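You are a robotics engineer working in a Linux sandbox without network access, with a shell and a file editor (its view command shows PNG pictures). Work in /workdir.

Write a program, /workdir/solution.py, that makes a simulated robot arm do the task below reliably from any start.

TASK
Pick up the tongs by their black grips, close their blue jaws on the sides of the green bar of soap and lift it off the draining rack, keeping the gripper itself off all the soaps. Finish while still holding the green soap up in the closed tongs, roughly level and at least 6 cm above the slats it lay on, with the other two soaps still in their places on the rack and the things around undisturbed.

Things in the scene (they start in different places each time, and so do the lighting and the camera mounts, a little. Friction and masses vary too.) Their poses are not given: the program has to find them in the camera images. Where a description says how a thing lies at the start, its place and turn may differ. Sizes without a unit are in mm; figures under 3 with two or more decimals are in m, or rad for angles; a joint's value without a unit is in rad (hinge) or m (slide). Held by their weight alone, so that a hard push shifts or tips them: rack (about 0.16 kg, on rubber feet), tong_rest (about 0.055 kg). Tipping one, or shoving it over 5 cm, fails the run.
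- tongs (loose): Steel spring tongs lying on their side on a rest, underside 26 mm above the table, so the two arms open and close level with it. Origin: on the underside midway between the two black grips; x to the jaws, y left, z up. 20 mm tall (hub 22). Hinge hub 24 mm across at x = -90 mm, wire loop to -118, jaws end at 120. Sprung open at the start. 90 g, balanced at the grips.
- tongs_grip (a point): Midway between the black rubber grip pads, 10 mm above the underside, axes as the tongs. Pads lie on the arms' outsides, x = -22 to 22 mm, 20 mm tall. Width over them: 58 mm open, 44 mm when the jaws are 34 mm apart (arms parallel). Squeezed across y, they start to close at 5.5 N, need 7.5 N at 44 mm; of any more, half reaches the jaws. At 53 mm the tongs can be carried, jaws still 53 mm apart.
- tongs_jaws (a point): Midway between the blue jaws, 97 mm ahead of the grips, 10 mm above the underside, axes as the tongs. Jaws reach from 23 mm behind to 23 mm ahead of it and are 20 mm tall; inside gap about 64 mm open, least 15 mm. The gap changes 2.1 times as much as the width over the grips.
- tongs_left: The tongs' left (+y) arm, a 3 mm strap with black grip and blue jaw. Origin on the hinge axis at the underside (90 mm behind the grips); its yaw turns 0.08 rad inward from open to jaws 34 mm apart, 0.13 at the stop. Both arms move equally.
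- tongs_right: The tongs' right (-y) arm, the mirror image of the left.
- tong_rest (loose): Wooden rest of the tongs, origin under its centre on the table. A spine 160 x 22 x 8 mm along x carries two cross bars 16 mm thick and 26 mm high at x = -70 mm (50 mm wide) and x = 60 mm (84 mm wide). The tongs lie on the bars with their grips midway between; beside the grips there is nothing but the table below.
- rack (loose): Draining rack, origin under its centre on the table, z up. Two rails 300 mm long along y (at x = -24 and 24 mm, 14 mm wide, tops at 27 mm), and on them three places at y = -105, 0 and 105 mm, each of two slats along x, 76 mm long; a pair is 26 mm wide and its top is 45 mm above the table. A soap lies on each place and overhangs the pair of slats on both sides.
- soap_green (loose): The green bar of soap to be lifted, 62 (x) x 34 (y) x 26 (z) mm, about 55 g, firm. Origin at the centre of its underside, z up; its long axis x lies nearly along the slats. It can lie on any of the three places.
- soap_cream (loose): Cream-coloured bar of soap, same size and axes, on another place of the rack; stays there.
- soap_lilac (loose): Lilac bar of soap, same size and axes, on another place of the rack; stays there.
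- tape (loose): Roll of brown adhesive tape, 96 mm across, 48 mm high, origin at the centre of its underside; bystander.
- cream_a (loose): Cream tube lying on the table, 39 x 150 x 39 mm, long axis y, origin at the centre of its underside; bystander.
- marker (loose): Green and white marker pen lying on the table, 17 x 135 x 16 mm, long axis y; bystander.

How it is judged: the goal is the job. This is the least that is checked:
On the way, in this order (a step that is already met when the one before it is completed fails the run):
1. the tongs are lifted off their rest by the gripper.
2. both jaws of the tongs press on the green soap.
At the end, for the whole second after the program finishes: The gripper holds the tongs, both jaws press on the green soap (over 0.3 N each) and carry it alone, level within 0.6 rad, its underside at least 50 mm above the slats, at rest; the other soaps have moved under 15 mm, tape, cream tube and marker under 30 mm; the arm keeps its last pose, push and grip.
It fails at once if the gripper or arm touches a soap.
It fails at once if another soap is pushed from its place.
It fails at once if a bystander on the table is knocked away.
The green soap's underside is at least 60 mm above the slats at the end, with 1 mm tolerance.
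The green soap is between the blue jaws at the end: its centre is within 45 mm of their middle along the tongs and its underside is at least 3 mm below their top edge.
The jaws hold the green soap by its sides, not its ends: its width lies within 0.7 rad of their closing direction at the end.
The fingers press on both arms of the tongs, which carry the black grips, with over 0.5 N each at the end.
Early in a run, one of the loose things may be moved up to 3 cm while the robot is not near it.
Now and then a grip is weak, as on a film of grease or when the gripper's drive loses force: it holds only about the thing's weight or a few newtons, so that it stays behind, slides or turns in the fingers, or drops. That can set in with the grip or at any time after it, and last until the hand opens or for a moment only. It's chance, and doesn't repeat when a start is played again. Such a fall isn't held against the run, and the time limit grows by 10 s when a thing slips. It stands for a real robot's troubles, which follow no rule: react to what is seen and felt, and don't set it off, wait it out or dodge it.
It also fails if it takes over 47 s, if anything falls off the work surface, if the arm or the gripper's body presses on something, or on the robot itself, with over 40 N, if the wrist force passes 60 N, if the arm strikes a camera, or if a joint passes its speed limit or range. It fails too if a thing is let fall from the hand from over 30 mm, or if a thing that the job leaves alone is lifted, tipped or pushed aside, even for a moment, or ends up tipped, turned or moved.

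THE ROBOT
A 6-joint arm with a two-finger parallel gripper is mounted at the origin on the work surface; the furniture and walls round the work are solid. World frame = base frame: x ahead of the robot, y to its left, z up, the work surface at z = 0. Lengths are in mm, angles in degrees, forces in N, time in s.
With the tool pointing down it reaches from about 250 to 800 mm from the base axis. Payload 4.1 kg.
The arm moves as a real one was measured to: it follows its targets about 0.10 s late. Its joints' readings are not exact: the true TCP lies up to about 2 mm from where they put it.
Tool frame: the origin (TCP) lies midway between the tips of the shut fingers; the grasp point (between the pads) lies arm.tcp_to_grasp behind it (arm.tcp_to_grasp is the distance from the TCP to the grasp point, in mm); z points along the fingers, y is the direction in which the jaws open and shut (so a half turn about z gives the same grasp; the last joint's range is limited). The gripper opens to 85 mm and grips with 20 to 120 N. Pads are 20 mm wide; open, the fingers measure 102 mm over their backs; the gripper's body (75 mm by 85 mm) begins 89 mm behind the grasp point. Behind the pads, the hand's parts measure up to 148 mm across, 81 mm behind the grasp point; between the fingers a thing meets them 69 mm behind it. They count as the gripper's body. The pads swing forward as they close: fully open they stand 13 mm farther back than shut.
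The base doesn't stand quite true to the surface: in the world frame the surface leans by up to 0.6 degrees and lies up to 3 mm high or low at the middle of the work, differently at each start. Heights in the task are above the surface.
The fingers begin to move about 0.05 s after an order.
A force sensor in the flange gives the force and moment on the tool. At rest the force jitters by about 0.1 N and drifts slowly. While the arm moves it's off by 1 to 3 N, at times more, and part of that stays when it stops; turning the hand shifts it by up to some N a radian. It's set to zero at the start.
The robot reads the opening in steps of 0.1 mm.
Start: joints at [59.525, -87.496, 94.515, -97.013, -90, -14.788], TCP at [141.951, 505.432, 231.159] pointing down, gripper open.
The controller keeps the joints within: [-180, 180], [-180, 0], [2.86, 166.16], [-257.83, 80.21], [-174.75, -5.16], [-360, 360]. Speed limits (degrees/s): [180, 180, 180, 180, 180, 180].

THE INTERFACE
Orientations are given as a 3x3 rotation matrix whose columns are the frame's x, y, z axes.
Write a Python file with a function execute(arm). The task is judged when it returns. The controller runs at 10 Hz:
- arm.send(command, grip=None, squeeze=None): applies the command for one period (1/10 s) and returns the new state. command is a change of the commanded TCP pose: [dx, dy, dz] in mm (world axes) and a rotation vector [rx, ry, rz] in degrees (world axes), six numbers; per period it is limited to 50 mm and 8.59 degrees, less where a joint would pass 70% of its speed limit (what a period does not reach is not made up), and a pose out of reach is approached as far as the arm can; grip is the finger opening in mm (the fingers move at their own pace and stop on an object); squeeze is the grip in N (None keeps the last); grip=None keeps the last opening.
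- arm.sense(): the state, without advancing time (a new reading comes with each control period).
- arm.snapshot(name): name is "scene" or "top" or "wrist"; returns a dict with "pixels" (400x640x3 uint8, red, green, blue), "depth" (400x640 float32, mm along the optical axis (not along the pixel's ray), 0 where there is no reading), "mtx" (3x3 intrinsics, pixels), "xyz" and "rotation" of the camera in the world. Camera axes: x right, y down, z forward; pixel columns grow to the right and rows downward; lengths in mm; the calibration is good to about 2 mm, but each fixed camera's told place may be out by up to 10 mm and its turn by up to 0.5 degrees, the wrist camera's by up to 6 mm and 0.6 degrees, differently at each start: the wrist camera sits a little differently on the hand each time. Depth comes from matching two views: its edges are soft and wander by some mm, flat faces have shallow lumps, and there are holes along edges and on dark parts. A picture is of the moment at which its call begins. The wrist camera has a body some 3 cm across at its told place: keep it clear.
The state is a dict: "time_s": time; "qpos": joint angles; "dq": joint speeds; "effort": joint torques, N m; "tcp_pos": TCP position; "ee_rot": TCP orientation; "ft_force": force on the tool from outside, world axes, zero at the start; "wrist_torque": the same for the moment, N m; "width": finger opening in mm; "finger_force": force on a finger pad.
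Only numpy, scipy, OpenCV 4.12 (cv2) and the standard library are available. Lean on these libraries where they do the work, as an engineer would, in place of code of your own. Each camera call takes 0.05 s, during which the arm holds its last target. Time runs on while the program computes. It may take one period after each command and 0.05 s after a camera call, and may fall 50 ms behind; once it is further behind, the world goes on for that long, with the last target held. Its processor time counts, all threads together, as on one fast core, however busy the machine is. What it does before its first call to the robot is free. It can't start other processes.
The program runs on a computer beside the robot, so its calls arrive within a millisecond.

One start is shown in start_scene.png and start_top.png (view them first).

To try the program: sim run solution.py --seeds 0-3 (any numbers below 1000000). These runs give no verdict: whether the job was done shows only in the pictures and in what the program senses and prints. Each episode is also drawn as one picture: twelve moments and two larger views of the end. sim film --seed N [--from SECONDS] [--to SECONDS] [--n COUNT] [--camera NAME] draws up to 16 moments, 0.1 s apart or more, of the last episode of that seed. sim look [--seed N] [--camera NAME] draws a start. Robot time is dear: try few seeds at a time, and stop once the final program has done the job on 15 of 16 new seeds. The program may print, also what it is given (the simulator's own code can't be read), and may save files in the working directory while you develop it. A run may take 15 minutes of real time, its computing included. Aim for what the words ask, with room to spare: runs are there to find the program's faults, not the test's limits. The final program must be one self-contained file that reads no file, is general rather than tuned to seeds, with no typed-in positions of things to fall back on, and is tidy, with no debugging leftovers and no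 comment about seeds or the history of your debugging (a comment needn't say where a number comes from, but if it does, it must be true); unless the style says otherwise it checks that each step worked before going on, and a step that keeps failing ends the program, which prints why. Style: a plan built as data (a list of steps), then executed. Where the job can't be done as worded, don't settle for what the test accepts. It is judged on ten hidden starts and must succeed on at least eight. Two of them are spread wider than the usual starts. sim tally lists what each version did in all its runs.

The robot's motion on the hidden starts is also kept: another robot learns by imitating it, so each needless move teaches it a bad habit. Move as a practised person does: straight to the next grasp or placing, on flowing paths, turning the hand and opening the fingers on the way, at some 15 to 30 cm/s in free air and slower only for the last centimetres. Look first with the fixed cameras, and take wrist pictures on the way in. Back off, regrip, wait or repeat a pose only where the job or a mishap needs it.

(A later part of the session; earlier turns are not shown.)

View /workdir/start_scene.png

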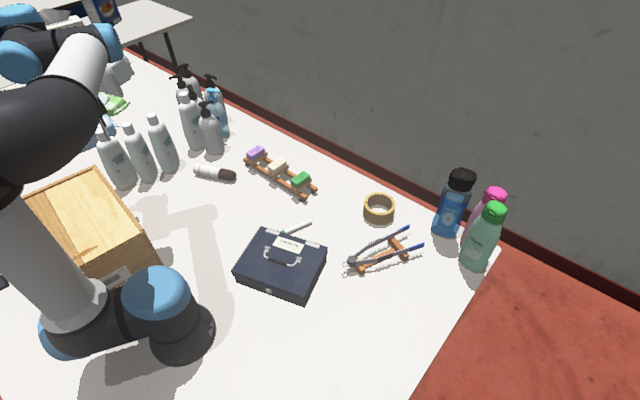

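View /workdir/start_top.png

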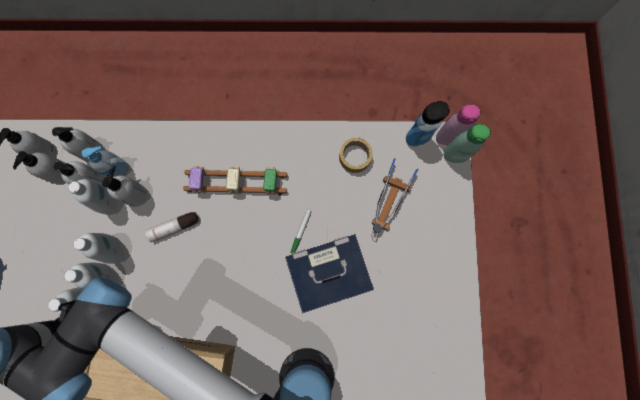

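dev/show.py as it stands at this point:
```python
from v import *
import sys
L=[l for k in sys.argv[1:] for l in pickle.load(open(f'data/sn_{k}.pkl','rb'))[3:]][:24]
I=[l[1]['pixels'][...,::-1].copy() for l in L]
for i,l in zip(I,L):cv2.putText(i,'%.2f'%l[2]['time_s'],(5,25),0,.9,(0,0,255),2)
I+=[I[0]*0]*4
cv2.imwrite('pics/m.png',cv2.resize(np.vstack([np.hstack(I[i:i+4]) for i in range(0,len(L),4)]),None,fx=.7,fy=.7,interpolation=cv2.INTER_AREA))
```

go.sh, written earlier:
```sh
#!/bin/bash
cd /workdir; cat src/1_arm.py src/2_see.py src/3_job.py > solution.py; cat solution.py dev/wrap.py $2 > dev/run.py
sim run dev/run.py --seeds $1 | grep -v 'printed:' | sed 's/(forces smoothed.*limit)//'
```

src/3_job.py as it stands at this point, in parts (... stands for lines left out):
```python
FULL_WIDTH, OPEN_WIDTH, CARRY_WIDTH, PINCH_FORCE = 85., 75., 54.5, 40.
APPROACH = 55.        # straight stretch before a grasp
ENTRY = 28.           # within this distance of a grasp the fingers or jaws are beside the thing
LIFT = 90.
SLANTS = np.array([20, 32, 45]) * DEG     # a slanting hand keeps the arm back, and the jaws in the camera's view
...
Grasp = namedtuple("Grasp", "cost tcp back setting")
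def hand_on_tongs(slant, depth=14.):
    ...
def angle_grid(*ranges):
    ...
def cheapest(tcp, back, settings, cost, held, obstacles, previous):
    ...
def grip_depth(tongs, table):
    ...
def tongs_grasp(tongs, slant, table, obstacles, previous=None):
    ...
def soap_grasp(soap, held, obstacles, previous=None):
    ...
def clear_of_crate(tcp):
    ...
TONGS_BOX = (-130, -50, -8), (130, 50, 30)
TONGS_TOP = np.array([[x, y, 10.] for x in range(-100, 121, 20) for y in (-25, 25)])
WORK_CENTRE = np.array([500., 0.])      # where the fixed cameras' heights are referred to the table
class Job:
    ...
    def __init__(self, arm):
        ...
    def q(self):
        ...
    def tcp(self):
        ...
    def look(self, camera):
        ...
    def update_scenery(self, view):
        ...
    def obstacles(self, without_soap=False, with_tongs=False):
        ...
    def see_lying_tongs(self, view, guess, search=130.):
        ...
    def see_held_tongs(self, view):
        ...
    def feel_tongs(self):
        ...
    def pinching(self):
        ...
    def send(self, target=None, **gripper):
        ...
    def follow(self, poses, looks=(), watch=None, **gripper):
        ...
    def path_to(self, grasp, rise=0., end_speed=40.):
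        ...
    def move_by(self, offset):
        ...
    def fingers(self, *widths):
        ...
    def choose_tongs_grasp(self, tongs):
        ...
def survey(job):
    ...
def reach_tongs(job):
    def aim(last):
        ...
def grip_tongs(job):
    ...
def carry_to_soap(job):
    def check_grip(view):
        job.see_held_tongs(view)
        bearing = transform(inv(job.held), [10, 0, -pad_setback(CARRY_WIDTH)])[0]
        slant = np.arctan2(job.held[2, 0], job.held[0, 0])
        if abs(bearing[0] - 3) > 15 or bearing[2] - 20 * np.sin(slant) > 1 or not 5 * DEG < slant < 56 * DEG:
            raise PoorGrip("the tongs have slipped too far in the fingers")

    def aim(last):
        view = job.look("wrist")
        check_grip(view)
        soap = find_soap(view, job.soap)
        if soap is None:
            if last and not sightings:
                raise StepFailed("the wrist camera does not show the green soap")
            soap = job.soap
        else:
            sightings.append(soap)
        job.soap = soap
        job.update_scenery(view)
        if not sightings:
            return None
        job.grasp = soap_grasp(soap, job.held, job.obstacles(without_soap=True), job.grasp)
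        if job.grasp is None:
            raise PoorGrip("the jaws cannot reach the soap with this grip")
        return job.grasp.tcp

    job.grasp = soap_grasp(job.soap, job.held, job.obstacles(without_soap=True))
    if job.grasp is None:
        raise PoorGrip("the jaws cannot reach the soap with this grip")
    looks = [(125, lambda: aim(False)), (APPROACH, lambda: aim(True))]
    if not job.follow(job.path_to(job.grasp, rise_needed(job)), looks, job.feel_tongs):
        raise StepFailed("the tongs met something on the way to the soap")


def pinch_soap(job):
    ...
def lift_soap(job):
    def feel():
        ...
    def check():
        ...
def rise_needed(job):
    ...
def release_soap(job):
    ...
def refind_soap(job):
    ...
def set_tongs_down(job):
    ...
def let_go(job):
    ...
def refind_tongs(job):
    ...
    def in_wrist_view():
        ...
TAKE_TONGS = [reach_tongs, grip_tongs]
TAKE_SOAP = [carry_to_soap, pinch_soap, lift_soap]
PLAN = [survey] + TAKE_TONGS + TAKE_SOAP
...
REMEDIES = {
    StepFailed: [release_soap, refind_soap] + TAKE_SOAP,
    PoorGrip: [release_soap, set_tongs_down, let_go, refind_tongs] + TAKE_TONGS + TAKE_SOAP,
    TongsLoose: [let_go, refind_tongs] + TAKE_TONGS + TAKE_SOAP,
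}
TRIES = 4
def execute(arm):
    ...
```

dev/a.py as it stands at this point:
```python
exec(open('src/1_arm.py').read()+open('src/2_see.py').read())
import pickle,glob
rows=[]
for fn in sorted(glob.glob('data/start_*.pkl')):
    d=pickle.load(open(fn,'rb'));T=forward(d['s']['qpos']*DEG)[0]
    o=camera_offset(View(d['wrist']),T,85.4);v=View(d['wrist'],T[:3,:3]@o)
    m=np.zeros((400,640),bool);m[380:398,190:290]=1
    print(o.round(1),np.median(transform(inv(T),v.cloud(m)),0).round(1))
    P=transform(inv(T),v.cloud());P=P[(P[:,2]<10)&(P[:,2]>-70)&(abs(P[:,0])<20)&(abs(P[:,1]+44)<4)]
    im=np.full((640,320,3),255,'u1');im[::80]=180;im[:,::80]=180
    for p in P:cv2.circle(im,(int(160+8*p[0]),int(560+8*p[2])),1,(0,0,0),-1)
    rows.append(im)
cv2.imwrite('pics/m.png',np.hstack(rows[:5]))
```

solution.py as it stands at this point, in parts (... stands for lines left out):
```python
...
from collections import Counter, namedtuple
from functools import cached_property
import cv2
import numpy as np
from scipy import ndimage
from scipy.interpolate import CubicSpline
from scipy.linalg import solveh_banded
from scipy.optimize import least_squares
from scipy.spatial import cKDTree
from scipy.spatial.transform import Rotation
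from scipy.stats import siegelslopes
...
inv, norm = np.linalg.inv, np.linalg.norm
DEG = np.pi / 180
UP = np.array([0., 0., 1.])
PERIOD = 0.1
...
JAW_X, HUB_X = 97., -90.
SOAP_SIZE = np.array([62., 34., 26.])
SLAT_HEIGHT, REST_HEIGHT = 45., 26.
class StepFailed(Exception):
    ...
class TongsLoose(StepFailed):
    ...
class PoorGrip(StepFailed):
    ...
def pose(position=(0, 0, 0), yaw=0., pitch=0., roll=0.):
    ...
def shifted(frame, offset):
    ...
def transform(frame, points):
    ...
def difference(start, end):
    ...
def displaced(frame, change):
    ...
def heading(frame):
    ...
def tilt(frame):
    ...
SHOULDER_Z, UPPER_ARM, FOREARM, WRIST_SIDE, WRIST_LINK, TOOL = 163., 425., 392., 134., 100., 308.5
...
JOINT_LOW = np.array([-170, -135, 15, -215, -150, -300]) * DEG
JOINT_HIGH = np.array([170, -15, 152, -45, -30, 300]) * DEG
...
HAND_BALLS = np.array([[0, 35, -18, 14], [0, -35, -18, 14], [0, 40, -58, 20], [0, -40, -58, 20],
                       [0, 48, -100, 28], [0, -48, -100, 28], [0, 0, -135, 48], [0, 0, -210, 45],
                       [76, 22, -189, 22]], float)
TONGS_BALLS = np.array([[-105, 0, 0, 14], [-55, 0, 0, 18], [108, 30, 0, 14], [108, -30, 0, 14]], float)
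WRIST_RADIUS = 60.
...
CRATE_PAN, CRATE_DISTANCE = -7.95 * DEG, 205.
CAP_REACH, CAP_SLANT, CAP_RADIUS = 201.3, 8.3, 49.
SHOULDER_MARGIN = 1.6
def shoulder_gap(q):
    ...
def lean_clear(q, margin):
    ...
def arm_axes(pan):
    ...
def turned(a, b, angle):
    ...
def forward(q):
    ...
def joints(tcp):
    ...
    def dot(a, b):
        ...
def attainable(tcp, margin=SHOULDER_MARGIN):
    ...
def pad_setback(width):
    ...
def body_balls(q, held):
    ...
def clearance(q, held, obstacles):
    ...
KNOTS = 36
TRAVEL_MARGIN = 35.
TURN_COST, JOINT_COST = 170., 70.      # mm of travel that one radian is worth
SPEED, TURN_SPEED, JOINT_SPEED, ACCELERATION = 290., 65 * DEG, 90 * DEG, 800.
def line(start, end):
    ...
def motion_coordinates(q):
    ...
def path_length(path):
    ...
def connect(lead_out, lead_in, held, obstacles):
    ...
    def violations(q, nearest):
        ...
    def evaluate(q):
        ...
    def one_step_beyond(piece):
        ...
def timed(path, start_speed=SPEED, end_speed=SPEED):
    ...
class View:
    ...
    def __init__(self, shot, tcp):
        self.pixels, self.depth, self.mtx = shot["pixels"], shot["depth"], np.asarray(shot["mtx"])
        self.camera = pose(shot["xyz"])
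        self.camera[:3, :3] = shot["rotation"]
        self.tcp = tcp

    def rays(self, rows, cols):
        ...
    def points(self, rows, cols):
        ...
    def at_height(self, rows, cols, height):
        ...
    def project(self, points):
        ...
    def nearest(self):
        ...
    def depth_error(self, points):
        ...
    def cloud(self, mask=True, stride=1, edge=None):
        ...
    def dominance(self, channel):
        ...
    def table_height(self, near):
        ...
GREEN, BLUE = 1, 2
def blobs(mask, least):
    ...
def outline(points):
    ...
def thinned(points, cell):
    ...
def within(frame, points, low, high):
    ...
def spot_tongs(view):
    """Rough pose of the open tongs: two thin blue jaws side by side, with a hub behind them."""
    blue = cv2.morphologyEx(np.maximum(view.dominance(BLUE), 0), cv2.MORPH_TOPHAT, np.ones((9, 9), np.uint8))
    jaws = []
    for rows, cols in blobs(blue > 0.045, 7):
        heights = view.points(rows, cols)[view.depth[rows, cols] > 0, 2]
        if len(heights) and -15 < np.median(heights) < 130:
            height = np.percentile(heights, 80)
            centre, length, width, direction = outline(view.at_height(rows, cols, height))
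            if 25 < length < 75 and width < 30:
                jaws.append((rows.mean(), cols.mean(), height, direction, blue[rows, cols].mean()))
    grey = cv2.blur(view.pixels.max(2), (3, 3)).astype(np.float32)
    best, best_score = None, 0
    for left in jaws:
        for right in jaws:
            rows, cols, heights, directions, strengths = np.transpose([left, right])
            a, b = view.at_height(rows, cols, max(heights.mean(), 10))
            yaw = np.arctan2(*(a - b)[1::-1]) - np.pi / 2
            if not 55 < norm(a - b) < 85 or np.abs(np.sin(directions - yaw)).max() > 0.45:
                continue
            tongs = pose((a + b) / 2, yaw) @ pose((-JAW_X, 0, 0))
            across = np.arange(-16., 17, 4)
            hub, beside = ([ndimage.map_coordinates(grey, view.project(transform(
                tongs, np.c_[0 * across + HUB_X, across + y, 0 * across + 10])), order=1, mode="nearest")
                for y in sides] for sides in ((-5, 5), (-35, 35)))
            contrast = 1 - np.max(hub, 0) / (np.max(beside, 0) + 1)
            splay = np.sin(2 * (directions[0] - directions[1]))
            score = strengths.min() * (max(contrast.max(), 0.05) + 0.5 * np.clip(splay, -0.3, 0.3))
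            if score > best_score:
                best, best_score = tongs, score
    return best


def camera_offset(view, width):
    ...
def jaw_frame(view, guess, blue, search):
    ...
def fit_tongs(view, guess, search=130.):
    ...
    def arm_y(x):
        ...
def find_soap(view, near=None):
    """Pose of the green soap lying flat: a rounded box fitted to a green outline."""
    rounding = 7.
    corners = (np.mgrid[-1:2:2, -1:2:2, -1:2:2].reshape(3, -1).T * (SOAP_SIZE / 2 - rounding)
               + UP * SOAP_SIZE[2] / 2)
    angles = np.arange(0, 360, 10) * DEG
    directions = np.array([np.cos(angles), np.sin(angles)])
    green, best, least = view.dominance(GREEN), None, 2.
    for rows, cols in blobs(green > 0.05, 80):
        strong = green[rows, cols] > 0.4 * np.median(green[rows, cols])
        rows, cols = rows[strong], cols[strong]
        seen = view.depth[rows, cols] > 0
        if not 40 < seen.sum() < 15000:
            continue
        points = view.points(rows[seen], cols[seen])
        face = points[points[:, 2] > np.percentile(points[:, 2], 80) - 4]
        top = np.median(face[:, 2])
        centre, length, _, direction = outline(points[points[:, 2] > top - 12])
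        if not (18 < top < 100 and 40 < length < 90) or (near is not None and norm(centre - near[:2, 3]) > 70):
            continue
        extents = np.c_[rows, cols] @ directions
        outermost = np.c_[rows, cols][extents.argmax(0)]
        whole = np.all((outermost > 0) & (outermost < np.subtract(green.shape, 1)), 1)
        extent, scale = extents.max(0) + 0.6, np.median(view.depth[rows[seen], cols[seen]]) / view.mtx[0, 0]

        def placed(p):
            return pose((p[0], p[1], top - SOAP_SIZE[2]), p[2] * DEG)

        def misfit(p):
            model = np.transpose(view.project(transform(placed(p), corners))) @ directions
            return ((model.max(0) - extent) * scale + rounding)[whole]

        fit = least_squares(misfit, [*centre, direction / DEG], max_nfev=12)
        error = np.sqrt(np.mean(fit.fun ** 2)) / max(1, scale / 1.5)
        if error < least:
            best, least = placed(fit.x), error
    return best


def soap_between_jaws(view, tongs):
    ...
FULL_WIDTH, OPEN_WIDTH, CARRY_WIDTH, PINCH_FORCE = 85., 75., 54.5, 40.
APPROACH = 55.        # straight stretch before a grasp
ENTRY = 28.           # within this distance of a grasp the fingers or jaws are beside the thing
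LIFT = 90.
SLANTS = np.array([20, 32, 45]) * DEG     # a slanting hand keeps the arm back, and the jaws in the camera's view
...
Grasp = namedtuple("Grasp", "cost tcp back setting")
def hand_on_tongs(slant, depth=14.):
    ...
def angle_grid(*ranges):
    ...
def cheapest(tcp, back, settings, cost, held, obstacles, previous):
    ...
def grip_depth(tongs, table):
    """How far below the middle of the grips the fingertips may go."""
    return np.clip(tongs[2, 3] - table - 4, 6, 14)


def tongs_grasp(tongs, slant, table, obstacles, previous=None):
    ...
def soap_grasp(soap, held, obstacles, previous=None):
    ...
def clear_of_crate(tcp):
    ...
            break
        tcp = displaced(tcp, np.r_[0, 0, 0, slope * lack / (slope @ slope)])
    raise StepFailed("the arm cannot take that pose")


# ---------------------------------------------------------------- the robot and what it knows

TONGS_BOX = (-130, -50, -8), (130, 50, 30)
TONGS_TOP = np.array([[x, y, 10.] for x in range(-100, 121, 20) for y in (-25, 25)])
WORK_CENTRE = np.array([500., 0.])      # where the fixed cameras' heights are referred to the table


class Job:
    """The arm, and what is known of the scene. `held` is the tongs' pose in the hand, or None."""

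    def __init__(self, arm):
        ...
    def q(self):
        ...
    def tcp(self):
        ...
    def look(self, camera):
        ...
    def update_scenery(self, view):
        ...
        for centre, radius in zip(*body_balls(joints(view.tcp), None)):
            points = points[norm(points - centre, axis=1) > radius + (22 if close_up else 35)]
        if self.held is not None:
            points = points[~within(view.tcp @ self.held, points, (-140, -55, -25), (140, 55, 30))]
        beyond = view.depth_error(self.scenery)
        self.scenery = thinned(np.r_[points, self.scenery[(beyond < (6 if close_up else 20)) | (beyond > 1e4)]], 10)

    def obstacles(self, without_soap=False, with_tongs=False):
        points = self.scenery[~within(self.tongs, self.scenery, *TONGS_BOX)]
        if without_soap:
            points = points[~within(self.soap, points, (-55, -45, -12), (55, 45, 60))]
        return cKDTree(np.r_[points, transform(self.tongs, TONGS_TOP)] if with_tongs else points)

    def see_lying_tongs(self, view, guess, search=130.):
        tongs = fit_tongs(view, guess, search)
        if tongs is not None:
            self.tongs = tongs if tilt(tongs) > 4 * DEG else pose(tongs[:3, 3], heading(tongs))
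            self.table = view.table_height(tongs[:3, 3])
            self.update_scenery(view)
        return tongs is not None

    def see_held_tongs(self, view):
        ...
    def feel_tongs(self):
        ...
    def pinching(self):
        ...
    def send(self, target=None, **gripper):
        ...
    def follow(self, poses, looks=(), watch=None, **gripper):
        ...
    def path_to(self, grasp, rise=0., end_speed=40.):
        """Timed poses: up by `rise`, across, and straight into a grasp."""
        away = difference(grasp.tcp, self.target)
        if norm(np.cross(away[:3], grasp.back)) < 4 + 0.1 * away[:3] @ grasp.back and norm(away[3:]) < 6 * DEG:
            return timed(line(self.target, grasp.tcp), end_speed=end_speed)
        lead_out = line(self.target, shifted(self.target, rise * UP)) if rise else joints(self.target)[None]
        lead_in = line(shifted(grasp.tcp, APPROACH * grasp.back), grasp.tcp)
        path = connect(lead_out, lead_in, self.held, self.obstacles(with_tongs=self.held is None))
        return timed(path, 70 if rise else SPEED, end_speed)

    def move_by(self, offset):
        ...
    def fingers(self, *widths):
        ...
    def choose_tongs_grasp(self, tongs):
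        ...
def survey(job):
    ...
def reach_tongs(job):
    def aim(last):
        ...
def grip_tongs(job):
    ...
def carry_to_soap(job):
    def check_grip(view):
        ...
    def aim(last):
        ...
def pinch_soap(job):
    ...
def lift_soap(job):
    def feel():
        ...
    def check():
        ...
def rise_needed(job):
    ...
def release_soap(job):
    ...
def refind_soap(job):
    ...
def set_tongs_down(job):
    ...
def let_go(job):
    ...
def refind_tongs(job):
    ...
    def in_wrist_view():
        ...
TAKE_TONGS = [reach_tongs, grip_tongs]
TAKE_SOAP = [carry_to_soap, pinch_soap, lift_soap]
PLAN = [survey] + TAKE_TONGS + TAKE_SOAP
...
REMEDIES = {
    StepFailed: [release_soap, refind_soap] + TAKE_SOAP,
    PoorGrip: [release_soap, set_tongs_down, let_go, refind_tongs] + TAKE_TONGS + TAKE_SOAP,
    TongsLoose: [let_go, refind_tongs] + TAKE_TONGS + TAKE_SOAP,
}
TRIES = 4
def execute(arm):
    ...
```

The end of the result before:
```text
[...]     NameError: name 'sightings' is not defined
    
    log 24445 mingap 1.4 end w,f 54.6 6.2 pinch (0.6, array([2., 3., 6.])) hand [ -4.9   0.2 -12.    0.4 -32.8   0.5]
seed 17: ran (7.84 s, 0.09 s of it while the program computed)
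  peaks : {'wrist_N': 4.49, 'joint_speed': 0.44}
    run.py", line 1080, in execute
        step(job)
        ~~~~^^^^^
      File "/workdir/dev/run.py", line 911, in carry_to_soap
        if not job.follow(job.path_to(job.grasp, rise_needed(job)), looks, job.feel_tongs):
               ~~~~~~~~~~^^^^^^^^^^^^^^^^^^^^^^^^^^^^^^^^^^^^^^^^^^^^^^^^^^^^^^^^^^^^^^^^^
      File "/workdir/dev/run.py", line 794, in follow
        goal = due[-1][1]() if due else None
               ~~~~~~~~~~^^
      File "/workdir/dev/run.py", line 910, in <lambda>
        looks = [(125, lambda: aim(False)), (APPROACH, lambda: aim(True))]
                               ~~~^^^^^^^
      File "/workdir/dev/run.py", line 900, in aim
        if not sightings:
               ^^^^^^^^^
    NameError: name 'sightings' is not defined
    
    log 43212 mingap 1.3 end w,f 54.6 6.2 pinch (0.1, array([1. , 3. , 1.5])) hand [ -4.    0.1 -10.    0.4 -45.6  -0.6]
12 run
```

```bash
cd /workdir; sed -i 's/^    job.grasp = soap_grasp(job.soap, job.held, job.obstacles(without_soap=True))$/    sightings = []\n&/' src/3_job.py; for k in 21334 21276 59387; do grep '#' data/log_$k.txt; echo; done; python3 dev/show.py 21334 21276 59387; python3 -m pyflakes --version; which ruff pylint
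```

View /workdir/pics/m.png

```text
0.05 # camera_offset [ 2.5 -2.5 -1.6]
0.15 # spot_tongs [ 387.4 -343.1   27.   -25.8    0.     0. ]
0.15 # find_soap [546.4 118.3  44.  -12.5   0.    0. ]
0.15 # tongs_grasp (3.6, ([ 0., 20.,  0.]))
0.15 # soap_grasp (1.2, ([ 1. ,  3. , 10.5]))
0.15 # tongs_grasp (3.7, ([ 0., 32.,  0.]))
0.15 # soap_grasp (1.8, ([ 4. ,  3. , 10.5]))
0.15 # tongs_grasp (3.1, ([-2. , 45. ,  5.3]))
0.15 # soap_grasp (1.0, ([-3. ,  3. , -7.5]))
3.88 # fit_tongs (([ 399.1, -335.2,   34. ,  -28.9,   -0.3,   -1.2]), ([-30.4,  55. ,  58. ,   9. , -19.2,   6.8]))
3.88 # tongs_grasp (2.8, ([ 0. , 45. ,  5.3]))
4.33 # fit_tongs (([ 398.6, -335.4,   32. ,  -29.2,    0. ,   -0.8]), ([ -7.4,  -0.2,  58.2,  -2.8, -41. ,   7.5]))
4.33 # tongs_grasp (3.8, ([ 2. , 45. ,  5.3]))
5.38 # find_soap [546.8 118.6  44.3 -13.5   0.    0. ]
5.48 # soap_grasp (0.8, ([-2. ,  3. , -7.5]))
8.53 # fit_tongs (([415.4, 115.7, 178.3, -16.9,   2.4,  -9.7]), ([ -0.9,   1.2,  -7.2,  -3.3, -45.7,   8. ]))
8.53 # find_soap None

0.05 # camera_offset [-4.3  0.   5.6]
0.15 # spot_tongs [ 637.5 -357.3   26.4 -174.4    0.     0. ]
0.15 # find_soap [493.9 381.2  45.4 -10.3   0.    0. ]
0.15 # tongs_grasp None
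0.15 # tongs_grasp None
0.15 # tongs_grasp None
0.15 # PRINT reach_tongs: the tongs lie where the hand cannot take them
0.20 # find_soap None
0.20 # fit_tongs (None, None)
0.20 # fit_tongs (None, None)
0.20 # fit_tongs (None, None)
0.20 # fit_tongs (None, None)
0.20 # fit_tongs (None, None)
0.30 # spot_tongs [ 637.6 -357.4   25.9 -174.4    0.     0. ]
0.35 # spot_tongs [ 455.7 -376.3   30.1    3.7    0.     0. ]
0.35 # tongs_grasp (5.5, ([ 0., 20.,  0.]))
0.35 # soap_grasp (0.0, ([0., 3., 0.]))
0.35 # tongs_grasp (4.8, ([ 0., 32.,  0.]))
0.40 # soap_grasp (0.0, ([0., 3., 0.]))
0.40 # tongs_grasp (4.7, ([ 0., 45.,  0.]))
0.40 # soap_grasp (0.0, ([0., 3., 0.]))
4.00 # fit_tongs (([ 441.5, -378.5,   35.9,    5.8,   -0.8,   -1. ]), ([ 25.6,  74.9,  56.1,   4.2, -10.3,   6.5]))
4.00 # tongs_grasp (2.6, ([ 0., 32.,  0.]))
4.45 # fit_tongs (([ 443.4, -378.3,   36.1,    5.7,   -0.1,    0. ]), ([ -1.1,   5.4,  45.9,  -0.3, -30.3,   0.4]))
4.45 # tongs_grasp (3.5, ([ 0., 32.,  0.]))
5.40 # find_soap [494.3 382.3  42.5 -10.9   0.    0. ]
5.50 # soap_grasp (0.0, ([0., 3., 0.]))
9.04 # fit_tongs (([394.2, 334.6, 166.4,  -8.7,   4.8,   0.5]), ([ -4.7,  -0.5, -12.3,   0.6, -32.6,  -0.6]))
9.04 # find_soap None

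0.05 # camera_offset [-2.4 -3.7  3.6]
0.15 # spot_tongs [ 512.6 -214.1   23.1   17.6    0.     0. ]
0.15 # find_soap [553.  292.1  47.7 -10.9   0.    0. ]
0.15 # tongs_grasp (7.7, ([ 0., 20.,  0.]))
0.15 # soap_grasp (0.0, ([0., 3., 0.]))
0.15 # tongs_grasp (7.4, ([ 0., 32.,  0.]))
0.20 # soap_grasp (0.0, ([0., 3., 0.]))
0.20 # tongs_grasp (7.7, ([ 0., 45.,  0.]))
0.20 # soap_grasp (0.0, ([0., 3., 0.]))
3.40 # fit_tongs (([ 500.1, -215.8,   33.4,   16.3,   -0.6,   -0.2]), ([26.1, 57.1, 58.9,  7.8, -0.1, 12.8]))
3.40 # tongs_grasp (2.9, ([ 0., 20.,  0.]))
3.85 # fit_tongs (([ 500.3, -215.5,   32.6,   16.2,   -0.1,    0.1]), ([ -0.5,   3.4,  48.5,   1. , -18.2,   1. ]))
3.85 # tongs_grasp (20.7, ([ 0. , 20. , 10.7]))
4.80 # find_soap [553.  292.   47.6 -10.9   0.    0. ]
4.90 # soap_grasp (0.0, ([0., 3., 0.]))
7.95 # fit_tongs (([428.2, 257. , 175.5,  -7.2,  -2.2,  -9.2]), ([ -6.8,   1.7,  -9.6,  -3.3, -20.1,  11.2]))
7.95 # find_soap None

4.1.0 Python 3.13.15 on Linux
which: no ruff in (/usr/local/sbin:/usr/local/bin:/usr/sbin:/usr/bin:/sbin:/bin)
which: no pylint in (/usr/local/sbin:/usr/local/bin:/usr/sbin:/usr/bin:/sbin:/bin)
```

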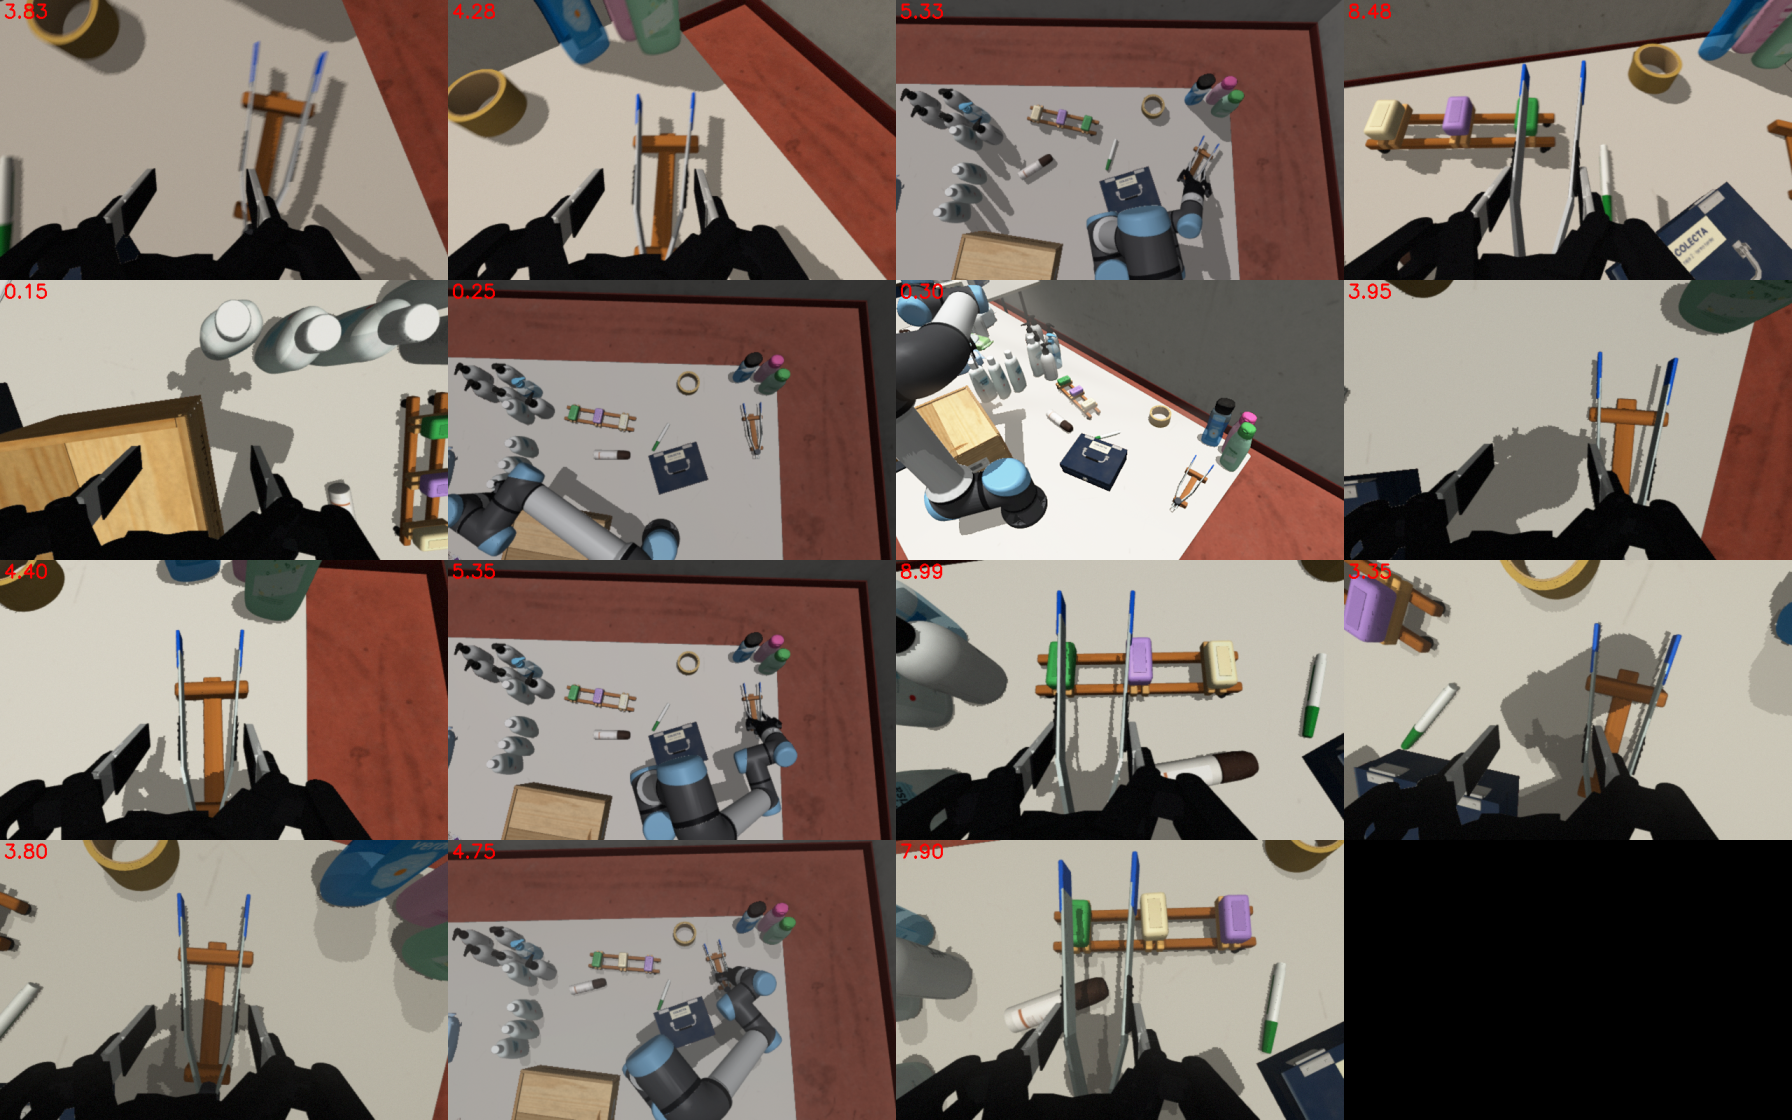

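```bash
cd /workdir; python3 - <<'E'
s=open('src/2_see.py').read()
s=s.replace("        self.tcp = tcp\n","        self.tcp = tcp\n        self.close_up = norm(self.camera[:3, 3] - tcp[:3, 3]) < 250\n")
s=s.replace("with a hub behind them","with two arms behind them")
s=s.replace("    grey = cv2.blur(view.pixels.max(2), (3, 3)).astype(np.float32)\n","""    grey = cv2.cvtColor(view.pixels, cv2.COLOR_RGB2GRAY)
    edges = cv2.morphologyEx(grey, cv2.MORPH_GRADIENT, np.ones((7, 7), np.uint8))
    arms = [[x, side * np.interp(x, (HUB_X, -30, JAW_X), (8, 24, 33)), 0]
            for x in np.arange(HUB_X, 60, 10) for side in (1, -1)]
""")
a=s.index("            across = np.arange(-16.");b=s.index("            if score > best_score")
s=s[:a]+'''            points = transform(tongs, arms)
            contrast = ndimage.map_coordinates(edges, view.project(points), order=0)
            score = strengths.min() * np.percentile(contrast * (np.abs(view.depth_error(points)) < 70), 25)
'''+s[b:]
s=s.replace('''    for rows, cols in blobs(green > 0.05, 80):
        strong = green[rows, cols] > 0.4 * np.median(green[rows, cols])
''','''    across_arm = np.ones((1, 25 if view.close_up else 1), np.uint8)
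    foreground = cv2.erode(view.nearest, np.ones((5, 5), np.uint8))
    for rows, cols in blobs(cv2.morphologyEx(np.uint8(green > 0.05), cv2.MORPH_CLOSE, across_arm), 80):
        strong = green[rows, cols] > 0.4 * np.percentile(green[rows, cols], 70)
''').replace("np.uint8(green > 0.05)","cv2.medianBlur(np.uint8(green > 0.05), 3)")
s=s.replace('''        face = points[points[:, 2] > np.percentile(points[:, 2], 80) - 4]
        top = np.median(face[:, 2])
        centre, length, _, direction = outline(points[points[:, 2] > top - 12])
''','''        heights, span = np.sort(points[:, 2]), len(points) // 3
        top = heights[np.argmin(heights[span:] - heights[:-span]) + span // 2]     # the commonest height
        centre, length, _, direction = outline(points[np.abs(points[:, 2] - top) < 10])
''')
s=s.replace('''        extent, scale =''','''        beside = view.camera[2, 3] + view.rays(*outermost.T)[:, 2] * foreground[tuple(outermost.T)]
        whole &= beside < top + 15      # leave out what the picture's edge or the tongs cut off
        if whole.sum() < 14:
            continue
        extent, scale =''')
s=s.replace('''    for rows, cols in blobs(cv2.morphologyEx(cv2.medianBlur(np.uint8(green > 0.05), 3), cv2.MORPH_CLOSE, across_arm), 80):''','''    mask = cv2.morphologyEx(cv2.medianBlur(np.uint8(green > 0.05), 3), cv2.MORPH_CLOSE, across_arm)
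    for rows, cols in blobs(mask, 80):''')
open('src/2_see.py','w').write(s)
s=open('src/3_job.py').read()
s=s.replace('''    """How far below the middle of the grips the fingertips may go."""
    return np.clip(tongs[2, 3] - table - 4, 6, 14)''','''    """How far below the middle of the grips the fingertips go: past the underside only on the rest."""
    on_rest = tilt(tongs) < 4 * DEG and abs(tongs[2, 3] - table - REST_HEIGHT - 10) < 8
    return 14. if on_rest else 7.''')
s=s.replace("TONGS_BOX = (-130, -50, -8), (130, 50, 30)\nTONGS_TOP = np.array([[x, y, 10.]","TONGS_BOX = (-140, -58, -70), (140, 58, 30)\nTONGS_TOP = np.array([[x, y, 10.]")
a=s.index("    def obstacles(");b=s.index("    def see_lying")
s=s[:a]+'''    def obstacles(self, without_soap=False, travelling=False):
        """Obstacle points. Where the tongs were last seen lying, a model stands in for their ragged depth."""
        points = self.scenery[~within(self.tongs, self.scenery, *TONGS_BOX)]
        if without_soap:
            points = points[~within(self.soap, points, (-55, -45, -12), (55, 45, 60))]
        if travelling:
            points = np.r_[points, transform(self.tongs, TONGS_TOP - (0 if self.held is None else 20 * UP))]
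        return cKDTree(points)

'''+s[b:]
s=s.replace("self.obstacles(with_tongs=self.held is None)","self.obstacles(travelling=True)")
open('src/3_job.py','w').write(s)
E
cat src/*.py > solution.py; python3 -m pyflakes solution.py
cat > dev/a.py <<'E'
exec(open('solution.py').read().replace("        if error < least","        print('(e %.1f n %d)'%(error,whole.sum()),end='')\n        if error < least"))
import pickle,glob,time
np.set_printoptions(precision=0,suppress=True,linewidth=200)
def f(T):return None if T is None else np.r_[T[:3,3],heading(T)/DEG]
L=[[(n,d[n],d['s']) for n in('wrist','top','scene')] for d in [pickle.load(open(x,'rb')) for x in sorted(glob.glob('data/start_*.pkl'))]]+[pickle.load(open(x,'rb')) for x in sorted(glob.glob('data/sn_*.pkl'))]
for l in L:
    V=[View(s,forward(st['qpos']*DEG)[0]) for n,s,st in l]
    print(f(spot_tongs(V[1])),f(spot_tongs(V[2])),'|',f(find_soap(V[1])),f(find_soap(V[2])),f(find_soap(V[-1])) if len(V)>3 else '')
E
python3 dev/a.py; bash dev/go.sh 13
```

```text
(e 0.5 n 36)(e 0.4 n 36)[ 421. -298.   22.   11.] [ 429. -286.   27.    7.] | [575.  69.  46. -10.] [580.  74.  41.  -9.] 
(e 0.3 n 36)(e 0.4 n 36)[ 516. -264.   27.   15.] [ 507. -234.   26.    6.] | [587. 205.  52. -14.] [575. 214.  45. -16.] 
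(e 0.3 n 36)(e 0.3 n 36)[ 584. -229.   28.    0.] [ 585. -206.   33.   -5.] | [664. -28.  50.  -2.] [662. -18.  44.   0.] 
(e 0.3 n 36)(e 0.4 n 36)[ 590. -200.   27.    7.] [ 586. -175.   27.   -3.] | [504.  66.  50.  -4.] [497.  68.  46.  -4.] 
(e 0.6 n 36)(e 0.4 n 36)[ 478. -236.   28.   28.] [ 492. -216.   28.   27.] | [558. 203.  46.  -5.] [561. 213.  52.  -4.] 
(e 0.4 n 36)(e 0.3 n 36)[ 472. -403.   27.  -12.] [ 467. -389.   39.  -19.] | [524.  80.  46. -11.] [515.  80.  54. -13.] 
(e 0.2 n 36)(e 0.6 n 36)[ 449. -363.   22.    7.] [ 459. -347.   33.    0.] | [574. 279.  38. -13.] [570. 281.  49. -11.] 
(e 0.5 n 36)(e 0.2 n 36)[ 510. -179.   19.  -17.] [ 527. -173.   33.  -26.] | [586. 270.  45.   9.] [600. 262.  42.  10.] 
(e 0.7 n 36)(e 0.4 n 36)(e 0.3 n 36)[ 484. -225.   33.    4.] [ 483. -212.   40.   -3.] | [662. 241.  51.  10.] [664. 241.  51.  13.] [666. 230.  46.  11.]
(e 0.3 n 36)(e 0.3 n 36)(e 0.3 n 33)(e 11.2 n 36)[ 444. -376.   28.    6.] [ 454. -376.   30.    3.] | [494. 382.  46. -10.] [497. 379.  36. -12.] [493. 377.  51. -10.]
(e 0.5 n 36)(e 0.3 n 36)(e 0.9 n 18)(e 0.2 n 19)[ 387. -343.   27.  -26.] [ 398. -331.   31.  -33.] | [547. 119.  43. -13.] [550. 118.  38. -14.] [557. 117.  39. -13.]
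(e 0.4 n 36)(e 0.3 n 36)(e 0.2 n 17)[ 479. -267.   32.    7.] [ 493. -231.   27.   -2.] | [557. 139.  47.  -1.] [569. 155.  42.  -1.] [558. 147.  51.  -1.]
(e 0.3 n 36)(e 0.5 n 36)(e 1.0 n 33)(e 12.5 n 36)[ 573. -243.   17.   39.] [ 576. -254.   28.   43.] | [582. 248.  39. -13.] [580. 235.  47. -13.] [581. 248.  50. -12.]
(e 0.5 n 36)(e 1.3 n 20)(e 0.4 n 36)(e 0.1 n 17)[ 496. -222.   28.   36.] [ 515. -206.   27.   33.] | [489. 274.  46.   4.] [498. 278.  43.   5.] [487. 279.  46.   7.]
(e 0.2 n 36)(e 0.3 n 36)(e 0.4 n 27)[ 453. -322.   23.   -3.] [ 439. -303.   40.  -10.] | [654. 239.  39.  10.] [630. 235.  57.  12.] [643. 234.  47.  11.]
(e 0.3 n 36)(e 0.4 n 36)(e 0.2 n 22)[ 589. -197.   30.    6.] [ 583. -176.   30.   -3.] | [504.  67.  48.  -4.] [498.  69.  44.  -4.] [501.  67.  51.  -3.]
(e 0.5 n 36)(e 0.4 n 36)(e 1.3 n 18)(e 0.2 n 19)[ 429. -285.   15.   -0.] [ 444. -264.   33.   -7.] | [615. -57.  34.  -2.] [627. -50.  45.  -3.] [621. -62.  52.  -3.]
(e 0.6 n 36)(e 0.4 n 36)(e 0.3 n 36)[ 478. -236.   29.   28.] [ 490. -216.   29.   26.] | [557. 202.  49.  -5.] [560. 211.  54.  -4.] [556. 203.  53.  -3.]
(e 0.5 n 36)(e 0.3 n 36)(e 0.2 n 21)[ 456. -192.   18.   29.] [ 475. -174.   22.   27.] | [625.  89.  39.  -8.] [629.  92.  52.  -6.] [620.  90.  47.  -5.]
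(e 0.4 n 36)(e 0.4 n 36)(e 0.4 n 19)(e 11.4 n 36)[ 513. -214.   35.   18.] [ 503. -203.   34.   10.] | [553. 292.  58. -11.] [541. 285.  53. -10.] [547. 285.  49.  -8.]
seed 13: ran (11.5 s, 0.05 s of it while the program computed)
  peaks : {'wrist_N': 6.06, 'joint_speed': 0.5}
    10.2 Holding the green soap 88 mm above the slats.
    log 59387 mingap 1.3 end w,f 42.1 41.2 pinch (0.0, array([1., 3., 0.])) hand [ -9.8   0.  -11.8   0.  -19.7   0.1]
seed 13 drawn, picture: /workdir/pics/film_35_13.png
1 run
```

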